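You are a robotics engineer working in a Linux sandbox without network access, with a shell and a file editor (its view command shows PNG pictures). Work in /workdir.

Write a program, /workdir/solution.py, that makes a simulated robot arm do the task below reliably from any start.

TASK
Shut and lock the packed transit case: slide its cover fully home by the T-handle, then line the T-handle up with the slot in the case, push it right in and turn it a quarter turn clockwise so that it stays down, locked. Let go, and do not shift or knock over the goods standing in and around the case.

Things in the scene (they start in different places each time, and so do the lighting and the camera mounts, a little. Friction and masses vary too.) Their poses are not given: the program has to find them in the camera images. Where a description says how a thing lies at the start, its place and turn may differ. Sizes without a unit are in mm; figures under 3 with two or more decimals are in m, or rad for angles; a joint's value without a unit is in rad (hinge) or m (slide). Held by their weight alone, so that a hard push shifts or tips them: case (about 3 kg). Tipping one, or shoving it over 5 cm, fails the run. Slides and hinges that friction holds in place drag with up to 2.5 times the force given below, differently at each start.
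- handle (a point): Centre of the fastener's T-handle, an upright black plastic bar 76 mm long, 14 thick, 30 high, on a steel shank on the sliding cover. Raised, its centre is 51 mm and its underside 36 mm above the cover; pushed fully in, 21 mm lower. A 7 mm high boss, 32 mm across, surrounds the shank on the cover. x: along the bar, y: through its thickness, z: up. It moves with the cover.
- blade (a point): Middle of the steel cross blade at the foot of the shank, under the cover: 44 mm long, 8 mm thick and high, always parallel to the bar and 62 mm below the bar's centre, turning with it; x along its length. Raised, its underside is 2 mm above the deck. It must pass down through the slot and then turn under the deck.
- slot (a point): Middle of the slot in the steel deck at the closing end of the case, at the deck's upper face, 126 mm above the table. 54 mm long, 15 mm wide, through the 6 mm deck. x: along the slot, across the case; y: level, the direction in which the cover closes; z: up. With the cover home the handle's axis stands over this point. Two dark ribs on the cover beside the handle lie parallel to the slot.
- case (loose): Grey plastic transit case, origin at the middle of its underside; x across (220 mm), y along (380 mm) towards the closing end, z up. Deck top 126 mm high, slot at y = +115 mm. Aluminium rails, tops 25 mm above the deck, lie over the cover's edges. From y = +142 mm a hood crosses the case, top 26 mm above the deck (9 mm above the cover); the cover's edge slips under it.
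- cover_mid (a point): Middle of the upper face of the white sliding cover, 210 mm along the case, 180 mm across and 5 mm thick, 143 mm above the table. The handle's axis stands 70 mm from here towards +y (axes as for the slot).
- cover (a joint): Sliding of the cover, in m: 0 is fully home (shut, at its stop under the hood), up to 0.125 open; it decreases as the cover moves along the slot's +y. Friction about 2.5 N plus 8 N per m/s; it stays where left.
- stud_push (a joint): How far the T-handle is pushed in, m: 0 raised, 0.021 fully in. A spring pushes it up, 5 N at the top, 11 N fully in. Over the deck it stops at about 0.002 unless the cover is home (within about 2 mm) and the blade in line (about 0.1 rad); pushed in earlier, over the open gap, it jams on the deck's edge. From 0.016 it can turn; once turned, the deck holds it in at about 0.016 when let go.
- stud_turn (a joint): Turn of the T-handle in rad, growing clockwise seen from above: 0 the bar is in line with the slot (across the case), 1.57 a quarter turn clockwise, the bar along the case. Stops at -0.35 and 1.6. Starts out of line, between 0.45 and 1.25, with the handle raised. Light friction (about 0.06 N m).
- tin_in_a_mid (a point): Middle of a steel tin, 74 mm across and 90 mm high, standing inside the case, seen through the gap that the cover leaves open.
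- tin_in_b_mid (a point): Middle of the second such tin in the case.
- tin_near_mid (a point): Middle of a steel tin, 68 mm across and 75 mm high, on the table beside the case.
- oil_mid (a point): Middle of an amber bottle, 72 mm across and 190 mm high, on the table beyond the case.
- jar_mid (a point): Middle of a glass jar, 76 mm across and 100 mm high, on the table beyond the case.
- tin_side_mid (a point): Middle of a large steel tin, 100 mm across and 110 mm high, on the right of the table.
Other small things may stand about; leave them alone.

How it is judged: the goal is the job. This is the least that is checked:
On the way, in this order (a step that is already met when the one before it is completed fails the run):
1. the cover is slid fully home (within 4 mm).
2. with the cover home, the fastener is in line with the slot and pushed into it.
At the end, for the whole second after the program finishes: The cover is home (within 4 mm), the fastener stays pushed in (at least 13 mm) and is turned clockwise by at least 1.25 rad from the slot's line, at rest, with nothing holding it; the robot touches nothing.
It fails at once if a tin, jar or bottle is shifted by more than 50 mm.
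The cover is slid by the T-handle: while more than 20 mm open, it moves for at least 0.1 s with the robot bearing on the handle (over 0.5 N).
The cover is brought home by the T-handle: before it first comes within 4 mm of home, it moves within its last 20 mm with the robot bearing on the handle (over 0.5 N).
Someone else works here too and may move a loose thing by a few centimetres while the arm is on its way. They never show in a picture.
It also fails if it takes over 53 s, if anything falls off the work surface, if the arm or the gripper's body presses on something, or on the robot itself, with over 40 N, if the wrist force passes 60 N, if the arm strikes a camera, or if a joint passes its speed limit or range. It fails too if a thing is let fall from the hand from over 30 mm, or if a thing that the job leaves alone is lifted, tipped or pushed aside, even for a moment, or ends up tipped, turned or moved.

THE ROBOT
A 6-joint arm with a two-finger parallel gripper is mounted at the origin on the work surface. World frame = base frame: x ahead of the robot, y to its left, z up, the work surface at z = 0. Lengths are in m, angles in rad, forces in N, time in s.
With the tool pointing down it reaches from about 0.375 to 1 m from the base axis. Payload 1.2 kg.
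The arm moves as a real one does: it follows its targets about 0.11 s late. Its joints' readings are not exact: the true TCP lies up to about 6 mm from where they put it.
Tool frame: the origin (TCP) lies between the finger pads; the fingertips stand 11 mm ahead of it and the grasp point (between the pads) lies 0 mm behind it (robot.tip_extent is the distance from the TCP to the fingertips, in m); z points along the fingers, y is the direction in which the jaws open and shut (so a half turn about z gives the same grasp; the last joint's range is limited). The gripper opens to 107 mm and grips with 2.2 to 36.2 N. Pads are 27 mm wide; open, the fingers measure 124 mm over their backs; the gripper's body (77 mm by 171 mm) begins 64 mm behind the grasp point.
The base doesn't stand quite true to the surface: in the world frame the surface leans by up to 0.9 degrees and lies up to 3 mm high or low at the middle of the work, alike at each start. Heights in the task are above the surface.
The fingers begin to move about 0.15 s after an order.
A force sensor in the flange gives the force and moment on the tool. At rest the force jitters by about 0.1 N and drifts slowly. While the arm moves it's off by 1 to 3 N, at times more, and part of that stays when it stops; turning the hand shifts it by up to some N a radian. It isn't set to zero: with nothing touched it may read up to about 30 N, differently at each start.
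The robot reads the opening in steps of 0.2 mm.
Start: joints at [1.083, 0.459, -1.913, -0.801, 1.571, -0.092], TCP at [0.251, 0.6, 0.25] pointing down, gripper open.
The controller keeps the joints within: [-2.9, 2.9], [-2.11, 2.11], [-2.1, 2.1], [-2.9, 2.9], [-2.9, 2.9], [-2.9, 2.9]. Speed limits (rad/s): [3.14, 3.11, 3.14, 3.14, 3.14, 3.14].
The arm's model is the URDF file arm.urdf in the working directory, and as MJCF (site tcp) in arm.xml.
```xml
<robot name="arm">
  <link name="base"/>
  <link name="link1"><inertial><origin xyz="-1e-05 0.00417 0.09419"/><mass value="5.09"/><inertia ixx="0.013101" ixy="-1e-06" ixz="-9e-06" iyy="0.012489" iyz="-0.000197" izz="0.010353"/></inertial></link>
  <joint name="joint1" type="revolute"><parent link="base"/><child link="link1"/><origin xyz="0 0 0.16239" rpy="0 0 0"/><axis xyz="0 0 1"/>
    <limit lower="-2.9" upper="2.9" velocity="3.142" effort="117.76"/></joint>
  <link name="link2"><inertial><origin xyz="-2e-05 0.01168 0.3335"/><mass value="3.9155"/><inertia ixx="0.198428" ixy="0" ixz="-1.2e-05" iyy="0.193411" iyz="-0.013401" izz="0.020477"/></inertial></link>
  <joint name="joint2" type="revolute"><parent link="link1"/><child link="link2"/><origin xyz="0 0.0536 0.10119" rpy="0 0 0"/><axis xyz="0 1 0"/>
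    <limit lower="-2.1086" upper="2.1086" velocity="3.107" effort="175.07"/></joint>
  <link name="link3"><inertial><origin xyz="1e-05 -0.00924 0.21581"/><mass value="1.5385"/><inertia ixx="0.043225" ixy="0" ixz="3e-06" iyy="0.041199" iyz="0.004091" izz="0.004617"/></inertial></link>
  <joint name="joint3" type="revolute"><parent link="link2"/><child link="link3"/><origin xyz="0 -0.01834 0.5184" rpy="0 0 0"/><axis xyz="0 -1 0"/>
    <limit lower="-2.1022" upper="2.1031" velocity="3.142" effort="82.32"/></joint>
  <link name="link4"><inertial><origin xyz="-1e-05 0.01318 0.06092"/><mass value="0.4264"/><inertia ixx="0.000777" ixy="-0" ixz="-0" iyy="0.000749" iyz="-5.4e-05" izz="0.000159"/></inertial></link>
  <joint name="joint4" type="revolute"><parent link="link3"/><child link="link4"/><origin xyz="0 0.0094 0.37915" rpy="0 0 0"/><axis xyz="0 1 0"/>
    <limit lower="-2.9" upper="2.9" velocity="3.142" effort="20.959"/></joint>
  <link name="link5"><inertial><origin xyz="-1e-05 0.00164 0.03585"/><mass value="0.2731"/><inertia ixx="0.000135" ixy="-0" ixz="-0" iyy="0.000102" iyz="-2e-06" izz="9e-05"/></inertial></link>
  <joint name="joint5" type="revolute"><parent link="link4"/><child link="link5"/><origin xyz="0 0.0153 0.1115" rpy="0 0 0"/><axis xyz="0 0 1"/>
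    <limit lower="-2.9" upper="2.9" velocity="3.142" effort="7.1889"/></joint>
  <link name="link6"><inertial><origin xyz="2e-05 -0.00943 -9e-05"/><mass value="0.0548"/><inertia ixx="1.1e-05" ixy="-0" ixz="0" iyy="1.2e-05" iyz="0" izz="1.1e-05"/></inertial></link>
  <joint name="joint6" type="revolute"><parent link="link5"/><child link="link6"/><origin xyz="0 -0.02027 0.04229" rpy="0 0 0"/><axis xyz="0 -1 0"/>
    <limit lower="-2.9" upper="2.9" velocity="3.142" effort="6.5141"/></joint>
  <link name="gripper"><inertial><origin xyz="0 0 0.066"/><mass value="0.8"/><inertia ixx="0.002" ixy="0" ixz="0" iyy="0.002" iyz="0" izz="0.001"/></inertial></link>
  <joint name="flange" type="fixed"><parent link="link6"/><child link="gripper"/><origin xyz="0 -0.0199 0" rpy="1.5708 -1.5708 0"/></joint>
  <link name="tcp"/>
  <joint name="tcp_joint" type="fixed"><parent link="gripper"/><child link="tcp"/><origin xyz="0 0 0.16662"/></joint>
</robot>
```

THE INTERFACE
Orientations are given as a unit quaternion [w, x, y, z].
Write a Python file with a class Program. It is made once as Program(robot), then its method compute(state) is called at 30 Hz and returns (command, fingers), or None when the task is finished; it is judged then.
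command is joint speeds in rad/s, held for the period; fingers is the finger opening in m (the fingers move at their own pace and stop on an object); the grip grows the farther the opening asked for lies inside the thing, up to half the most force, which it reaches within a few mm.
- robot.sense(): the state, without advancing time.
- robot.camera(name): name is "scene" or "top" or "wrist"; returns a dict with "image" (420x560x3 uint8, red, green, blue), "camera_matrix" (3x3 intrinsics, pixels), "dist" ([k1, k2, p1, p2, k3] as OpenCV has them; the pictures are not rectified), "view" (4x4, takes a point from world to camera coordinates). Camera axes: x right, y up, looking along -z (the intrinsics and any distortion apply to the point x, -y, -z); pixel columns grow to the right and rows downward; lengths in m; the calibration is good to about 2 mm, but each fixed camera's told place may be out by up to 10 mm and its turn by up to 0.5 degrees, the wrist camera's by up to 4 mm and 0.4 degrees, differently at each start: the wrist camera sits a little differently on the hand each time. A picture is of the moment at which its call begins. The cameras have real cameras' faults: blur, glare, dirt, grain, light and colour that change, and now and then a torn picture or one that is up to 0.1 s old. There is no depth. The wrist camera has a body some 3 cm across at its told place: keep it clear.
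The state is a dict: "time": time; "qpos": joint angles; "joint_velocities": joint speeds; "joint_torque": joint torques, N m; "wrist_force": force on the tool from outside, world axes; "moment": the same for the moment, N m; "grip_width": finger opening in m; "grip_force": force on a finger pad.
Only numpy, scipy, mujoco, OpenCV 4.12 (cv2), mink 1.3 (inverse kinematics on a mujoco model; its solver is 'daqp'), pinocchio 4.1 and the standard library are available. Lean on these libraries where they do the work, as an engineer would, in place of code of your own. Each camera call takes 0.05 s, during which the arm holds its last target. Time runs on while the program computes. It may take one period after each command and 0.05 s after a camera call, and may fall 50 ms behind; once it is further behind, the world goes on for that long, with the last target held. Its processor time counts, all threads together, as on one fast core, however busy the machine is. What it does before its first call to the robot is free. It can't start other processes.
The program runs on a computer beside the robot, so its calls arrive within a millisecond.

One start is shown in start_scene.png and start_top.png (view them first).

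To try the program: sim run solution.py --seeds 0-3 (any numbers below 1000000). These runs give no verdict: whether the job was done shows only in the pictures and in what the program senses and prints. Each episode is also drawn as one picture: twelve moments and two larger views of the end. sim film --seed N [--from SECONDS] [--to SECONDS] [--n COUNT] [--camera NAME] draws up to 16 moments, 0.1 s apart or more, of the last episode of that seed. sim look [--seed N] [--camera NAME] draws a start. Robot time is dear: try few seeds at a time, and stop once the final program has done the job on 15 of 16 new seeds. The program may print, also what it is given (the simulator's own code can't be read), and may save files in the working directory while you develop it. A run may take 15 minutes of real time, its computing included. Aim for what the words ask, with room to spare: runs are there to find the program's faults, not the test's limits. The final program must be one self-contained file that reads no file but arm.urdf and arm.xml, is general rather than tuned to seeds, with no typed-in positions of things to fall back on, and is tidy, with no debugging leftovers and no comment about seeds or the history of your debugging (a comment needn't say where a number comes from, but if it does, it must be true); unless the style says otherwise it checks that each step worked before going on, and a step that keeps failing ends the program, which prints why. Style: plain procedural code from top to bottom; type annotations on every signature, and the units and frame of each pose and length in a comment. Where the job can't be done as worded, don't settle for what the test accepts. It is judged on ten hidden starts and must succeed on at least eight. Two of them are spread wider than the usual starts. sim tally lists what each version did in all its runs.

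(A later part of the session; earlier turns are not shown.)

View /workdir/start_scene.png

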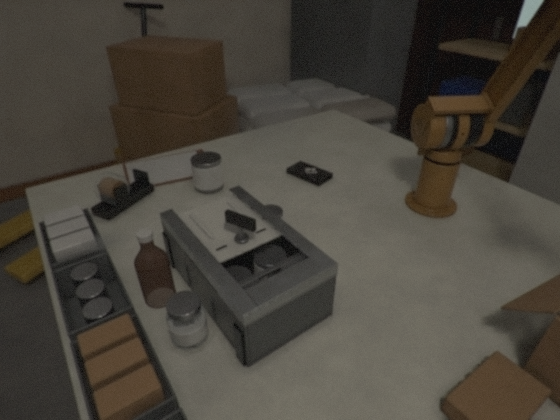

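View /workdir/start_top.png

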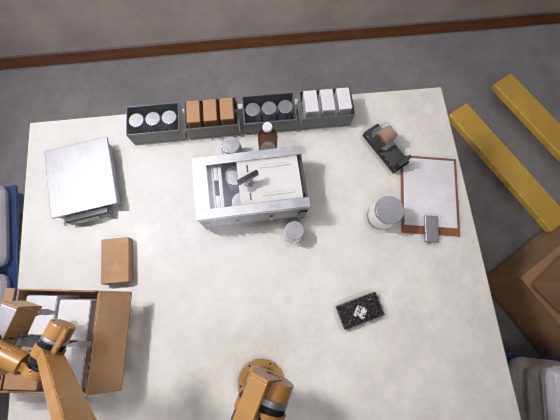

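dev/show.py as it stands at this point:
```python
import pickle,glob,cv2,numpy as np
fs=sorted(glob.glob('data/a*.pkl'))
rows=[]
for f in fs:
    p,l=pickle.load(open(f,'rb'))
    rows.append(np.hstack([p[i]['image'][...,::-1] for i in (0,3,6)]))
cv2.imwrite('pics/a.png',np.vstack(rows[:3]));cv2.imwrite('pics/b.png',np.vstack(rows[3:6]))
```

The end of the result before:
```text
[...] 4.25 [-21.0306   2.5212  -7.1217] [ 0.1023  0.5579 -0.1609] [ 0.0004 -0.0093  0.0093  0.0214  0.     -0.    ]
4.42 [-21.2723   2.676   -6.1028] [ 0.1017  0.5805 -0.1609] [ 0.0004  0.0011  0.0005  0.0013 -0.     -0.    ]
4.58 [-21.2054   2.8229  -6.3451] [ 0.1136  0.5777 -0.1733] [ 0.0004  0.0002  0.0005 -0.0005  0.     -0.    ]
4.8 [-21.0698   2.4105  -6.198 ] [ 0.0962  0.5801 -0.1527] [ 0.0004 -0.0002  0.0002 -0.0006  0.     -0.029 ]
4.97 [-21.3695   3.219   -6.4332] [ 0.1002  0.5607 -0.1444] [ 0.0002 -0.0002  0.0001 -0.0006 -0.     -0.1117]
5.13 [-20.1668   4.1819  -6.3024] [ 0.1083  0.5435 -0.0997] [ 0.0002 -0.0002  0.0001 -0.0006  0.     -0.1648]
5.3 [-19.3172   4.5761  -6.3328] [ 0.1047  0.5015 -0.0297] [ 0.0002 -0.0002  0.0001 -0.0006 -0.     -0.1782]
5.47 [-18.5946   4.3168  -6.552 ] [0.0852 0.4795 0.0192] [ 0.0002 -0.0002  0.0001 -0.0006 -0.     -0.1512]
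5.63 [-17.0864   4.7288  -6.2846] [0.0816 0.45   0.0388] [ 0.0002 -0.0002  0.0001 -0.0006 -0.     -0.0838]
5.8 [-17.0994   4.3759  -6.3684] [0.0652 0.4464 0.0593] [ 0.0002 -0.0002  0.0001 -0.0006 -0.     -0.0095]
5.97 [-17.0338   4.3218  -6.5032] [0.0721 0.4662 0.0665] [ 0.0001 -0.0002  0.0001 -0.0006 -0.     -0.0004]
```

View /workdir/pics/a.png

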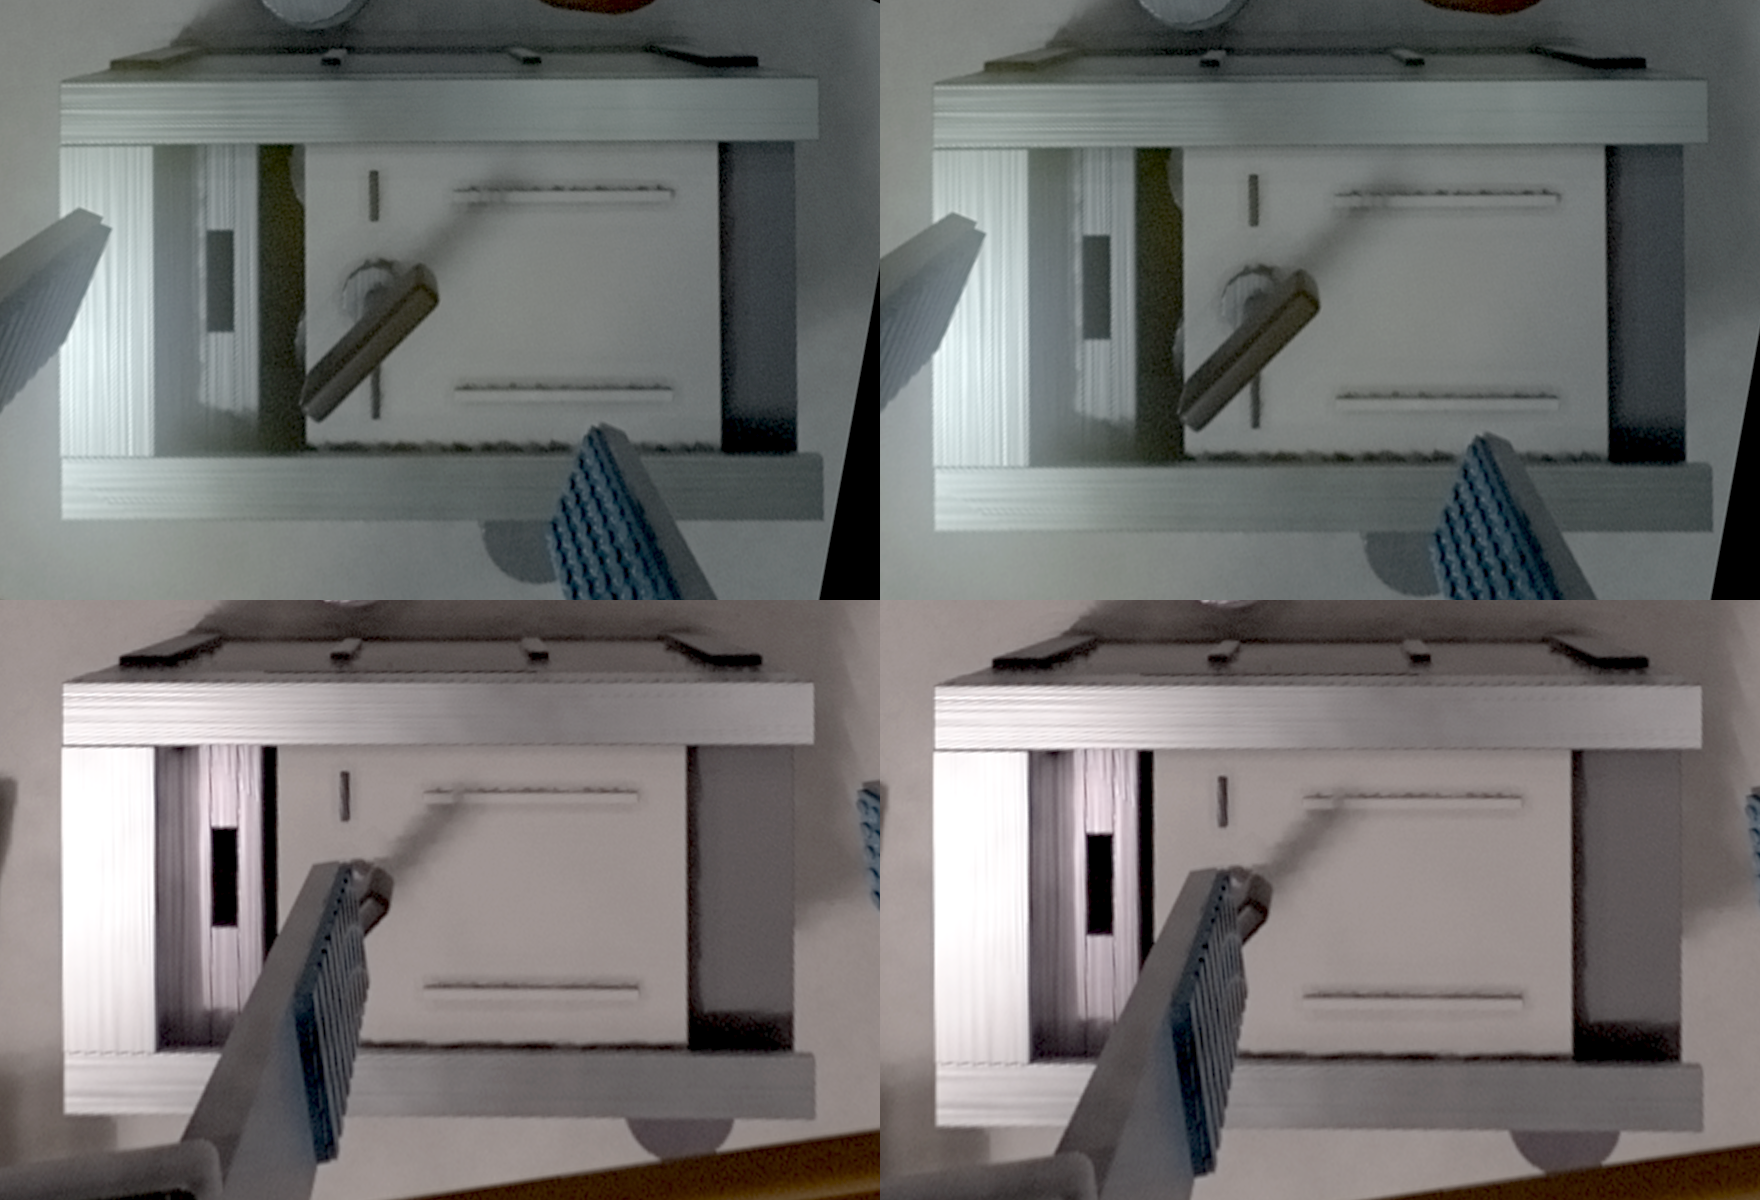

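```bash
cd /workdir; cat > solution.py <<'E'
"""Shut the transit case by its T-handle and lock it.

The top camera finds the case. The wrist camera then measures it from several
hand poses, which also calibrates that camera's mount. The hand slides the cover
home, lines the handle up, pushes it in and turns it, giving way to side forces.

Units are m, rad, N and s. A pose is a 4x4 matrix. Frames:
  world  the robot's base frame
  case   origin in the middle of the underside, x across, y towards the closing end, z up
  tool   origin at the TCP, z along the fingers, y the way the jaws move
  camera as OpenCV has it: x right, y down, z ahead
"""
from collections.abc import Generator
from dataclasses import dataclass, field, replace
from typing import Any

import cv2
import mink
import mujoco
import numpy as np
from scipy.ndimage import gaussian_filter1d, map_coordinates
from scipy.optimize import least_squares
from scipy.spatial.transform import Rotation

Array = np.ndarray
Command = tuple[Array, float]  # joint speeds in rad/s, finger opening in m
type Steps[Result] = Generator[Command, None, Result]

# The case: m, case frame, with the cover home and the handle raised.
HALF_WIDTH, HALF_LENGTH = 0.110, 0.190
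RAIL_INNER_X, RAIL_Z = 0.078, 0.151
HOOD_Y, HOOD_Z = 0.142, 0.152
COVER_FRONT_Y, COVER_REAR_Y, COVER_Z = 0.150, -0.060, 0.143
RIB_INNER_X, RIB_OUTER_X, RIB_HALF_WIDTH, RIB_Z = 0.039, 0.065, 0.002, 0.144
SLOT_Y, HANDLE_Z = 0.115, 0.194
BAR_HALF_SIZE = np.array([0.038, 0.007, 0.015])  # m, along, through and up the bar
MAX_OPENING, FULL_PUSH, HELD_PUSH = 0.125, 0.021, 0.016  # m, travel of cover and handle
QUARTER_TURN = np.pi / 2  # rad, clockwise from above

# The robot.
PERIOD = 1 / 30  # s
MAX_JOINT_SPEED = 2.4  # rad/s
OPEN, SHUT = 0.107, 0.0  # m, finger orders


class StepFailed(Exception):
    """A step did not work; the message says why."""


@dataclass
class Case:
    """What is known of the case."""
    pose: Array  # case frame in the world, m
    opening: float = 0.0  # m, cover from home
    turn: float = 0.0  # rad, handle clockwise from the slot's line
    push: float = 0.0  # m, handle down from raised


@dataclass
class Picture:
    """A grey picture with its camera's calibration."""
    grey: Array  # logarithm of the brightness, so that differences are contrasts
    matrix: Array  # intrinsics, pixels
    dist: Array
    camera: Array  # told camera pose in the world, m
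    hidden: Array  # True where the gripper is in the way


# ---------------------------------------------------------------- geometry

def make_pose(position: Any, rotvec: Any = (0.0, 0.0, 0.0)) -> Array:
    """Pose from a position (m) and a rotation vector (rad) in the same frame."""
    pose = np.eye(4)
    pose[:3, :3] = cv2.Rodrigues(np.array(rotvec, float))[0]
    pose[:3, 3] = position
    return pose


def transform(pose: Array, points: Array) -> Array:
    """Points (m) given in the pose's own frame, in its parent frame."""
    return points @ pose[:3, :3].T + pose[:3, 3]


def yaw_of(pose: Array) -> float:
    """Heading of the pose's x axis about the world's z, rad."""
    return float(np.arctan2(pose[1, 0], pose[0, 0]))


def handle_pose(case: Case) -> Array:
    """The bar's centre in the world (m), x along the bar, z up."""
    return case.pose @ make_pose((0, SLOT_Y - case.opening, HANDLE_Z - case.push), (0, 0, -case.turn))


def box_corners(low: Any, high: Any) -> Array:
    """The eight corners of a box between two opposite corners, in their unit and frame."""
    return np.stack(np.meshgrid(*zip(low, high)), -1).reshape(-1, 3)


def frame_edges() -> Array:
    """Top edges of the rails and the hood, as pairs of end points (m, case frame)."""
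    edges = [[(-HALF_WIDTH, HALF_LENGTH, RAIL_Z), (HALF_WIDTH, HALF_LENGTH, RAIL_Z)],
             [(-RAIL_INNER_X, HOOD_Y, HOOD_Z), (RAIL_INNER_X, HOOD_Y, HOOD_Z)]]
    for side in (-1, 1):
        inner, outer = side * RAIL_INNER_X, side * HALF_WIDTH
        edges += [[(outer, -HALF_LENGTH, RAIL_Z), (outer, HALF_LENGTH, RAIL_Z)],
                  [(inner, -HALF_LENGTH, RAIL_Z), (inner, HOOD_Y, RAIL_Z)],
                  [(inner, -HALF_LENGTH, RAIL_Z), (outer, -HALF_LENGTH, RAIL_Z)]]
    return np.array(edges)


def cover_edges() -> Array:
    """Ends of the cover and sides of its ribs (m, case frame, cover home).

    Seen from above, the bright side of each edge lies to its right.
    """
    half = RAIL_INNER_X - 0.006
    edges = [[(-half, COVER_FRONT_Y, COVER_Z), (half, COVER_FRONT_Y, COVER_Z)],
             [(half, COVER_REAR_Y, COVER_Z), (-half, COVER_REAR_Y, COVER_Z)]]
    for left, right in ((RIB_INNER_X, RIB_OUTER_X), (-RIB_OUTER_X, -RIB_INNER_X)):
        edges += [[(left, SLOT_Y - RIB_HALF_WIDTH, RIB_Z), (right, SLOT_Y - RIB_HALF_WIDTH, RIB_Z)],
                  [(right, SLOT_Y + RIB_HALF_WIDTH, RIB_Z), (left, SLOT_Y + RIB_HALF_WIDTH, RIB_Z)]]
    return np.array(edges)


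def sample_edges(edges: Array, spacing: float) -> tuple[Array, Array]:
    """Points about `spacing` apart along the edges, and their unit tangents, in the edges' unit and frame."""
    points, tangents = [], []
    for start, end in edges:
        length = np.linalg.norm(end - start)
        count = max(1, round(length / spacing))
        points.append(start + np.outer((np.arange(count) + 0.5) / count, end - start))
        tangents.append(np.tile((end - start) / length, (count, 1)))
    return np.vstack(points), np.vstack(tangents)


# ---------------------------------------------------------------- vision

def project(picture: Picture, points: Array) -> Array:
    """Pixels (column, row) of world points (m)."""
    local = transform(np.linalg.inv(picture.camera), points.reshape(-1, 3))
    pixels = cv2.projectPoints(local, np.zeros(3), np.zeros(3), picture.matrix, picture.dist)[0]
    return pixels.reshape(*points.shape[:-1], 2)


def remounted(picture: Picture, mount: Array) -> Picture:
    """The picture with its camera corrected by `mount`, the true camera pose in the told one (m)."""
    return replace(picture, camera=picture.camera @ mount)


def grey_at(picture: Picture, pixels: Array) -> Array:
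    """Interpolated grey values at the pixels."""
    return map_coordinates(picture.grey, [pixels[..., 1], pixels[..., 0]], order=1, mode="nearest")


def visible(picture: Picture, pixels: Array) -> Array:
    """Which pixels lie in the picture and clear of the gripper."""
    return ~map_coordinates(picture.hidden, [pixels[..., 1], pixels[..., 0]], order=0, cval=True)


def make_picture(shots: list[dict], tool: Array | None) -> Picture:
    """Merge still shots, against grain and tears. `tool` is the TCP's world pose (m) for wrist shots."""
    grey = np.median([cv2.cvtColor(shot["image"], cv2.COLOR_RGB2GRAY) for shot in shots], axis=0)
    grey = np.log(cv2.GaussianBlur(grey.astype(np.float32), (0, 0), 0.7) + 0.2 * grey.mean() + 1)
    camera = np.linalg.inv(shots[0]["view"]) @ np.diag([1.0, -1.0, -1.0, 1.0])
    hidden = np.zeros(grey.shape, np.uint8)
    picture = Picture(grey.astype(np.float32), shots[0]["camera_matrix"], shots[0]["dist"], camera, hidden)
    if tool is not None:
        # Boxes around the open fingers and the gripper's body: m, tool frame.
        for low, high in (((-0.017, 0.048, -0.064), (0.017, 0.068, 0.014)),
                          ((-0.017, -0.068, -0.064), (0.017, -0.048, 0.014)),
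                          ((-0.020, -0.085, -0.070), (0.022, 0.060, -0.052))):
            corners = project(picture, transform(tool, box_corners(low, high)))
            cv2.fillConvexPoly(hidden, cv2.convexHull(corners.round().astype(np.int32)), 1)
    return replace(picture, hidden=hidden.astype(bool))


def edge_pixels(picture: Picture, pose: Array, points: Array, tangents: Array) -> tuple[Array, Array]:
    """Pixels of edge points (m, frame of the world pose `pose`) and unit normals to their right."""
    pixels = project(picture, transform(pose, points))
    along = project(picture, transform(pose, points + 0.001 * tangents)) - pixels
    along /= np.linalg.norm(along, axis=-1, keepdims=True)
    return pixels, along[..., ::-1] * (-1, 1)


def contrast(picture: Picture, pixels: Array, normals: Array, reach: float) -> Array:
    """Step in brightness (-1 to 1) over `reach` pixels each way along the normals; 0 where unseen."""
    step = grey_at(picture, pixels + reach * normals) - grey_at(picture, pixels - reach * normals)
    return np.tanh(step / 0.3) * visible(picture, pixels)


def find_opening(picture: Picture, pose: Array) -> tuple[float, float]:
    """The cover's opening (m) for a case at the world pose `pose` (m), and how well it fits (up to 1)."""
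    openings = np.arange(-0.004, MAX_OPENING + 0.006, 0.001)
    points, tangents = sample_edges(cover_edges(), 0.008)
    points = points - openings[:, None, None] * (0, 1, 0)
    pixels, normals = edge_pixels(picture, pose, points, tangents)
    scores = (contrast(picture, pixels, normals, 1.5) * (points[..., 1] < HOOD_Y - 0.004)).mean(axis=1)
    return float(openings[scores.argmax()]), float(scores.max())


def bar_outline(picture: Picture, case: Case) -> Array:
    """The bar's silhouette as a polygon of pixels, clockwise in the picture."""
    bevel = 0.002  # m
    half_sizes = BAR_HALF_SIZE - bevel * (1 - np.eye(3))
    corners = np.vstack([box_corners(-half, half) for half in half_sizes])
    pixels = project(picture, transform(handle_pose(case), corners))
    return cv2.convexHull(pixels.astype(np.float32))[:, 0]


def bar_score(picture: Picture, case: Case) -> float:
    """How well a dark bar shows where `case` puts it (up to 1)."""
    outline = bar_outline(picture, case)
    pixels, tangents = sample_edges(np.stack([outline, np.roll(outline, -1, axis=0)], 1), 3.0)
    return float(contrast(picture, pixels, tangents[:, ::-1] * (1, -1), 2.0).mean())


def find_handle(picture: Picture, case: Case) -> tuple[Case, float]:
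    """The case with its handle's turn and push as seen, and how well they fit (up to 1)."""
    coarse = [replace(case, turn=turn, push=push)
              for turn in np.arange(-0.35, 1.7, 0.08) for push in (0.0, HELD_PUSH)]
    best = max(coarse, key=lambda guess: bar_score(picture, guess))
    for name, offsets in (("turn", np.linspace(-0.08, 0.08, 17)), ("push", np.linspace(-0.008, 0.008, 17))):
        fine = [replace(best, **{name: getattr(best, name) + offset}) for offset in offsets]
        best = max(fine, key=lambda guess: bar_score(picture, guess))
    return best, bar_score(picture, best)


def search_case(picture: Picture, centre: Array, reach: float, yaws: Array, cell: float) -> list[Case]:
    """Likely cases, best first, by matching the rails' outline in a plan view of the picture.

    The case's origin is sought within `reach` (m) of `centre` (m, world), at the
    headings `yaws` (rad, world), on a grid of `cell` (m).
    """
    radius = round(np.hypot(HALF_WIDTH, HALF_LENGTH) / cell) + 1  # cells
    span = round(reach / cell)  # cells
    axis = np.arange(-span - radius, span + radius + 1) * cell
    grid = np.stack(np.meshgrid(axis, axis, [RAIL_Z]), -1)[:, :, 0] + centre
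    pixels = project(picture, grid)
    plan = cv2.GaussianBlur(grey_at(picture, pixels), (0, 0), 0.7)
    slope = cv2.Sobel(plan, cv2.CV_32F, 1, 0) + 1j * cv2.Sobel(plan, cv2.CV_32F, 0, 1)
    # Squaring doubles the angle, so that an edge counts whichever side is the brighter.
    direction = slope ** 2 / (np.abs(slope) ** 2 + 0.25 ** 2) * visible(picture, pixels)
    direction = np.dstack([direction.real, direction.imag]).astype(np.float32)

    points, tangents = sample_edges(frame_edges(), cell)
    matches = []
    for yaw in yaws:
        turned = make_pose((0, 0, 0), (0, 0, yaw))
        columns, rows = (transform(turned, points)[:, :2] / cell + radius).round().astype(int).T
        normal = 2 * (np.arctan2(tangents[:, 1], tangents[:, 0]) + yaw) + np.pi
        template = np.zeros((2 * radius + 1, 2 * radius + 1, 2), np.float32)
        template[rows, columns] = np.column_stack([np.cos(normal), np.sin(normal)]) / len(points)
        _, score, _, cells = cv2.minMaxLoc(cv2.matchTemplate(direction, template, cv2.TM_CCORR))
        matches.append((score, make_pose(centre + np.append(np.array(cells) - span, 0) * cell, (0, 0, yaw))))

    ranked = []
    for score, pose in sorted(matches, key=lambda match: -match[0])[:8]:
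        opening, cover_score = find_opening(picture, pose)
        ranked.append((score + 0.5 * cover_score, Case(pose, opening)))
    return [case for _, case in sorted(ranked, key=lambda entry: -entry[0])]


def find_edges(picture: Picture, case: Case, reach: int) -> tuple[Array, Array, Array, Array, float]:
    """Seek the case's edges within `reach` pixels of where `case` puts them.

    Returns for those found: model points (m, case frame, cover home), their shift per m of
    opening, the pixels and their normals; and the share of the visible points that were found.
    """
    fixed, moving = sample_edges(frame_edges(), 0.010), sample_edges(cover_edges(), 0.007)
    points, tangents = np.vstack([fixed[0], moving[0]]), np.vstack([fixed[1], moving[1]])
    on_cover = np.arange(len(points)) >= len(fixed[0])
    shifts = np.outer(on_cover, (0.0, -1.0, 0.0))
    placed = points + case.opening * shifts
    pixels, normals = edge_pixels(picture, case.pose, placed, tangents)

    offsets = np.arange(-reach - 1, reach + 1.1, 0.5)
    lines = pixels[:, None] + offsets[:, None] * normals[:, None]
    along = normals[:, None, ::-1] * (1, -1)
    profiles = np.mean([grey_at(picture, lines + step * along) for step in range(-3, 4)], axis=0)
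    slopes = 2 * gaussian_filter1d(profiles, 1.0, axis=1, order=1, mode="nearest")
    strength = np.where(on_cover[:, None], slopes, np.abs(slopes))
    peak = (strength * np.exp(-0.5 * (offsets / reach) ** 2))[:, 1:-1].argmax(axis=1) + 1
    before, top, after = (strength[np.arange(len(peak)), peak + step] for step in (-1, 0, 1))
    offset = offsets[peak] + 0.25 * np.clip((after - before) / np.maximum(2 * top - before - after, 1e-6), -2, 2)

    seen = visible(picture, lines).all(axis=1) & ~(on_cover & (placed[:, 1] > HOOD_Y - 0.008))
    found = seen & (top > 0.015)
    pixels = pixels + offset[:, None] * normals
    share = (found & (np.abs(offset) < 1.5)).sum() / max(seen.sum(), 40)
    return points[found], shifts[found], pixels[found], normals[found], float(share)


def fit_case(pictures: list[Picture], case: Case, mount: Array, reaches: tuple[int, ...]) -> tuple[Case, Array, float]:
    """Fit the case's world pose (m) and opening to the edges, and with several pictures the mount too.

    `mount` is the true camera pose in the told one (m); `reaches` are the pixels searched in each round.
    Returns the case, the mount and the worst picture's share of edge points that agree.
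    """
    def unpack(values: Array) -> tuple[Case, Array]:
        fitted = replace(case, pose=make_pose(values[0:3], (0, 0, values[3])) @ make_pose((0, 0, 0), (*values[4:6], 0)),
                         opening=values[6])
        return fitted, make_pose(values[7:10], values[10:13]) if len(values) > 7 else mount

    def misfit(values: Array, edges: list[tuple]) -> Array:
        fitted, correction = unpack(values)
        errors = [(values - expected) / spread]
        for picture, (points, shifts, pixels, normals, _) in zip(pictures, edges):
            if len(points):
                world = transform(fitted.pose, points + fitted.opening * shifts)
                miss = ((project(remounted(picture, correction), world) - pixels) * normals).sum(axis=1)  # pixels
                errors.append(np.sign(miss) * np.sqrt(np.log1p((miss / 0.6) ** 2)))  # Cauchy loss
        return np.concatenate(errors)

    level = make_pose((0, 0, 0), (0, 0, -yaw_of(case.pose))) @ case.pose
    values = np.r_[case.pose[:3, 3], yaw_of(case.pose), Rotation.from_matrix(level[:3, :3]).as_rotvec()[:2], case.opening]
    expected, spread = values.copy(), np.array([0.02, 0.02, 0.003, 0.1, 0.005, 0.005, 0.02])
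    if len(pictures) > 1:
        values = np.r_[values, mount[:3, 3], Rotation.from_matrix(mount[:3, :3]).as_rotvec()]
        expected, spread = np.r_[expected, np.zeros(6)], np.r_[spread, [0.001] * 3, [0.002] * 3]
    for reach in reaches:
        fitted, correction = unpack(values)
        edges = [find_edges(remounted(picture, correction), fitted, reach) for picture in pictures]
        values = least_squares(misfit, values, args=(edges,), x_scale=spread, max_nfev=8, ftol=1e-3).x
    fitted, correction = unpack(values)
    return fitted, correction, min(find_edges(remounted(picture, correction), fitted, 3)[-1] for picture in pictures)
E
cat > dev/vis.py <<'E'
import sys,pickle,glob,time;sys.path.insert(0,'.')
from solution import *
np.set_printoptions(precision=4,suppress=True)
m=mujoco.MjModel.from_xml_path('arm.xml');d=mujoco.MjData(m)
def fk(q):
    d.qpos[:]=q;mujoco.mj_forward(m,d)
    T=np.eye(4);T[:3,:3]=d.site_xmat[0].reshape(3,3);T[:3,3]=d.site_xpos[0];return T
def draw(pic,case):
    g=np.exp(pic.grey);g=(g-g.min())/(g.max()-g.min());im=cv2.cvtColor((255*g**.7).astype(np.uint8),cv2.COLOR_GRAY2BGR)
    im[pic.hidden,0]=150
    ce=cover_edges()-[0,case.opening,0]
    for e in (frame_edges(),ce):
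        for p in project(pic,transform(case.pose,sample_edges(e,.006)[0])): cv2.circle(im,tuple((p*16).astype(int)),10,(0,0,255),-1,cv2.LINE_AA,4)
    cv2.polylines(im,[(bar_outline(pic,case)*16).astype(np.int32)],True,(0,255,0),1,cv2.LINE_AA,4)
    return im
def desc(c): return f"{c.pose[:3,3]} yaw {yaw_of(c.pose):.4f} n {c.pose[:2,2]} op {c.opening:.4f} turn {c.turn:.2f} push {c.push:.4f}"
if __name__=='__main__':
  rows=[]
  for f in sorted(glob.glob('data/a*.pkl')):
    p,l=pickle.load(open(f,'rb'))
    t=time.process_time()
    top=make_picture([p[0],p[2]],None)
    cs=search_case(top,np.array([.65,0,0]),.4,np.radians(np.arange(-180,180,3)),.005)
    c=cs[0];print('\ntop',desc(c),time.process_time()-t)
    c,_,sh=fit_case([top],c,np.eye(4),(3,2));c,s=find_handle(top,c);print('   ',desc(c),sh,s)
    ims=[draw(top,c)]
    W=[make_picture(x,fk(x[0]['q'])) for x in (p[3:5],p[5:6],p[6:7])]
    for w in W:
        t=time.process_time()
        k=search_case(w,c.pose[:3,3],.07,yaw_of(c.pose)+np.radians(np.arange(-16,17,2)),.003)[0]
        t1=time.process_time()-t
        k,_,sh=fit_case([w],k,np.eye(4),(8,4,2));k,s=find_handle(w,k);print('  w',desc(k),round(sh,2),round(s,2),round(t1,2),round(time.process_time()-t,2))
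        if w is W[0]:k0=k
    t=time.process_time()
    k,mt,sh=fit_case(W,k0,np.eye(4),(12,6,3,2));print('  all',desc(k),sh,mt[:3,3],Rotation.from_matrix(mt[:3,:3]).as_rotvec(),time.process_time()-t)
    ims+=[draw(remounted(w,mt),k) for w in (W[0],W[2])]
    rows.append(np.hstack(ims))
  cv2.imwrite('pics/a.png',np.vstack(rows[:3]));cv2.imwrite('pics/b.png',np.vstack(rows[3:6]))
E
python dev/vis.py
```

View /workdir/pics/a.png

```text

top [ 0.555 -0.02   0.   ] yaw 0.3665 n [0. 0.] op 0.0820 turn 0.00 push 0.0000 0.7627991540000001
    [ 0.5547 -0.02   -0.0055] yaw 0.3885 n [0.0057 0.0031] op 0.0821 turn 0.68 push -0.0080 0.8647540983606558 0.875029981136322
  w [ 0.5638 -0.0318  0.0004] yaw 0.4015 n [-0.0048  0.0112] op 0.0833 turn 0.77 push 0.0020 0.94 0.71 0.12 0.2
  w [ 0.5642 -0.033   0.0019] yaw 0.3996 n [0.0012 0.0043] op 0.0804 turn 0.75 push 0.0010 0.79 0.31 0.12 0.21
  w [ 0.5893 -0.0854  0.0005] yaw 0.3971 n [0.0009 0.003 ] op 0.0233 turn 0.77 push 0.0240 0.86 0.68 0.11 0.21
  all [ 0.5658 -0.0338  0.0001] yaw 0.4021 n [-0.005  0.013] op 0.0832 turn 0.77 push 0.0020 0.7904761904761904 [ 0.0022 -0.0017 -0.0005] [ 0.0003 -0.0008 -0.0011] 0.11333510199999974

top [ 0.645 -0.085  0.   ] yaw -0.1047 n [0. 0.] op 0.1010 turn 0.00 push 0.0000 0.835418131
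    [ 0.6432 -0.0881  0.0018] yaw -0.0983 n [0.0047 0.003 ] op 0.0988 turn 1.00 push -0.0080 0.9467213114754098 0.8932678699493408
  w [ 0.6351 -0.0929  0.0015] yaw -0.0935 n [-0.006   0.0203] op 0.0986 turn 1.04 push 0.0000 0.94 0.85 0.15 0.28
  w [ 0.6347 -0.0913  0.0004] yaw -0.0938 n [-0.0047  0.0154] op 0.0983 turn 1.03 push 0.0000 0.84 0.76 0.11 0.23
  w [ 0.6346 -0.0869 -0.0001] yaw -0.0957 n [-0.0032  0.0127] op 0.0995 turn 1.03 push 0.0070 0.84 0.6 0.1 0.19
  all [ 0.6381 -0.0903  0.0009] yaw -0.0928 n [-0.0094  0.0185] op 0.0987 turn 1.04 push 0.0000 0.828125 [ 0.0003 -0.0026 -0.0009] [-0.0004 -0.0058 -0.0021] 0.1408821799999993

top [0.645 0.18  0.   ] yaw 0.5760 n [0. 0.] op 0.0840 turn 0.00 push 0.0000 0.6803299049999998
    [ 0.6471  0.1796 -0.001 ] yaw 0.5965 n [0.0063 0.0056] op 0.0822 turn 0.83 push -0.0020 0.8483606557377049 0.7243085503578186
  w [ 0.6378  0.1807 -0.0008] yaw 0.6171 n [ 0.0061 -0.0002] op 0.0823 turn 0.93 push -0.0030 0.95 0.49 0.13 0.23
  w [ 0.6774  0.1264 -0.0015] yaw 0.6148 n [-0.0012  0.0015] op 0.0160 turn 0.96 push -0.0050 0.76 0.47 0.09 0.17
  w [ 0.6873  0.1171 -0.0016] yaw 0.6149 n [-0.0079  0.0005] op 0.0011 turn -0.43 push -0.0080 0.76 0.0 0.11 0.19
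  all [ 0.6404  0.1833 -0.0012] yaw 0.6157 n [-0.0038 -0.0014] op 0.0841 turn 0.93 push -0.0030 0.9107142857142857 [-0.0008 -0.0018 -0.0006] [ 0.001  -0.0004 -0.    ] 0.21720747799999973

top [ 0.585 -0.165  0.   ] yaw 0.2618 n [0. 0.] op 0.0690 turn 0.00 push 0.0000 0.880361111
    [ 0.5848 -0.1639  0.0018] yaw 0.2547 n [0.0013 0.0049] op 0.0695 turn 0.78 push -0.0040 0.930327868852459 0.9820083379745483
  w [ 0.5854 -0.1569 -0.0022] yaw 0.2578 n [ 0.0044 -0.0013] op 0.0701 turn 0.86 push -0.0030 0.95 0.56 0.16 0.31
  w [ 0.5856 -0.1576 -0.0047] yaw 0.2585 n [-0.0001  0.0023] op 0.0732 turn 0.98 push 0.0000 0.88 0.25 0.17 0.31
  w [ 0.5885 -0.1562  0.0022] yaw 0.2603 n [-0.0083 -0.0053] op 0.0691 turn 0.81 push 0.0010 0.94 0.38 0.16 0.29
  all [ 0.5857 -0.1557 -0.0013] yaw 0.2597 n [ 0.0059 -0.0071] op 0.0698 turn 0.86 push -0.0030 0.8904109589041096 [ 0.0005 -0.      0.0001] [ 0.0002 -0.0012 -0.0005] 0.22692711900000084

top [0.515 0.085 0.   ] yaw -0.1571 n [0. 0.] op 0.0680 turn 0.00 push 0.0000 0.7841213570000001
    [ 0.5166  0.0856 -0.007 ] yaw -0.1576 n [ 0.0051 -0.0012] op 0.0673 turn 0.75 push -0.0080 0.9590163934426229 0.7534272074699402
  w [ 0.5214  0.0835 -0.0032] yaw -0.1484 n [0.0005 0.0101] op 0.0682 turn 0.73 push 0.0000 0.99 0.19 0.12 0.21
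  w [ 0.5205  0.0886 -0.0097] yaw -0.1519 n [-0.0021  0.0018] op 0.0296 turn -0.34 push 0.0000 0.88 0.05 0.11 0.19
  w [ 0.5155  0.0809 -0.0137] yaw -0.1499 n [-0.001   0.0019] op 0.0664 turn -0.43 push -0.0080 0.99 0.0 0.11 0.19
  all [ 0.5192  0.0863 -0.0038] yaw -0.1486 n [-0.0032  0.0098] op 0.0688 turn 0.73 push 0.0000 0.9342105263157895 [-0.0004  0.0025  0.0007] [-0.0008 -0.0038 -0.0008] 0.14082359200000027

top [ 0.6   -0.095  0.   ] yaw -0.3665 n [0. 0.] op 0.0980 turn 0.00 push 0.0000 0.9503733529999998
    [ 0.6005 -0.0955 -0.0053] yaw -0.3816 n [0.0052 0.001 ] op 0.0977 turn 0.71 push -0.0020 0.9754098360655737 0.732272207736969
  w [ 0.6123 -0.0962 -0.0027] yaw -0.3631 n [0.0094 0.0169] op 0.0995 turn 0.75 push -0.0020 0.99 0.95 0.17 0.31
  w [ 0.6126 -0.0952 -0.0029] yaw -0.3638 n [0.0076 0.0128] op 0.0997 turn 0.75 push -0.0010 0.87 0.74 0.19 0.32
  w [ 0.6122 -0.0948 -0.0035] yaw -0.3647 n [0.0037 0.0095] op 0.0998 turn 0.75 push 0.0000 0.93 0.7 0.18 0.3
  all [ 0.6122 -0.0954 -0.0029] yaw -0.3631 n [0.0078 0.017 ] op 0.0997 turn 0.75 push -0.0020 0.9133858267716536 [0.     0.0006 0.0002] [ 0.0008 -0.0015 -0.0004] 0.19676726000000144
```

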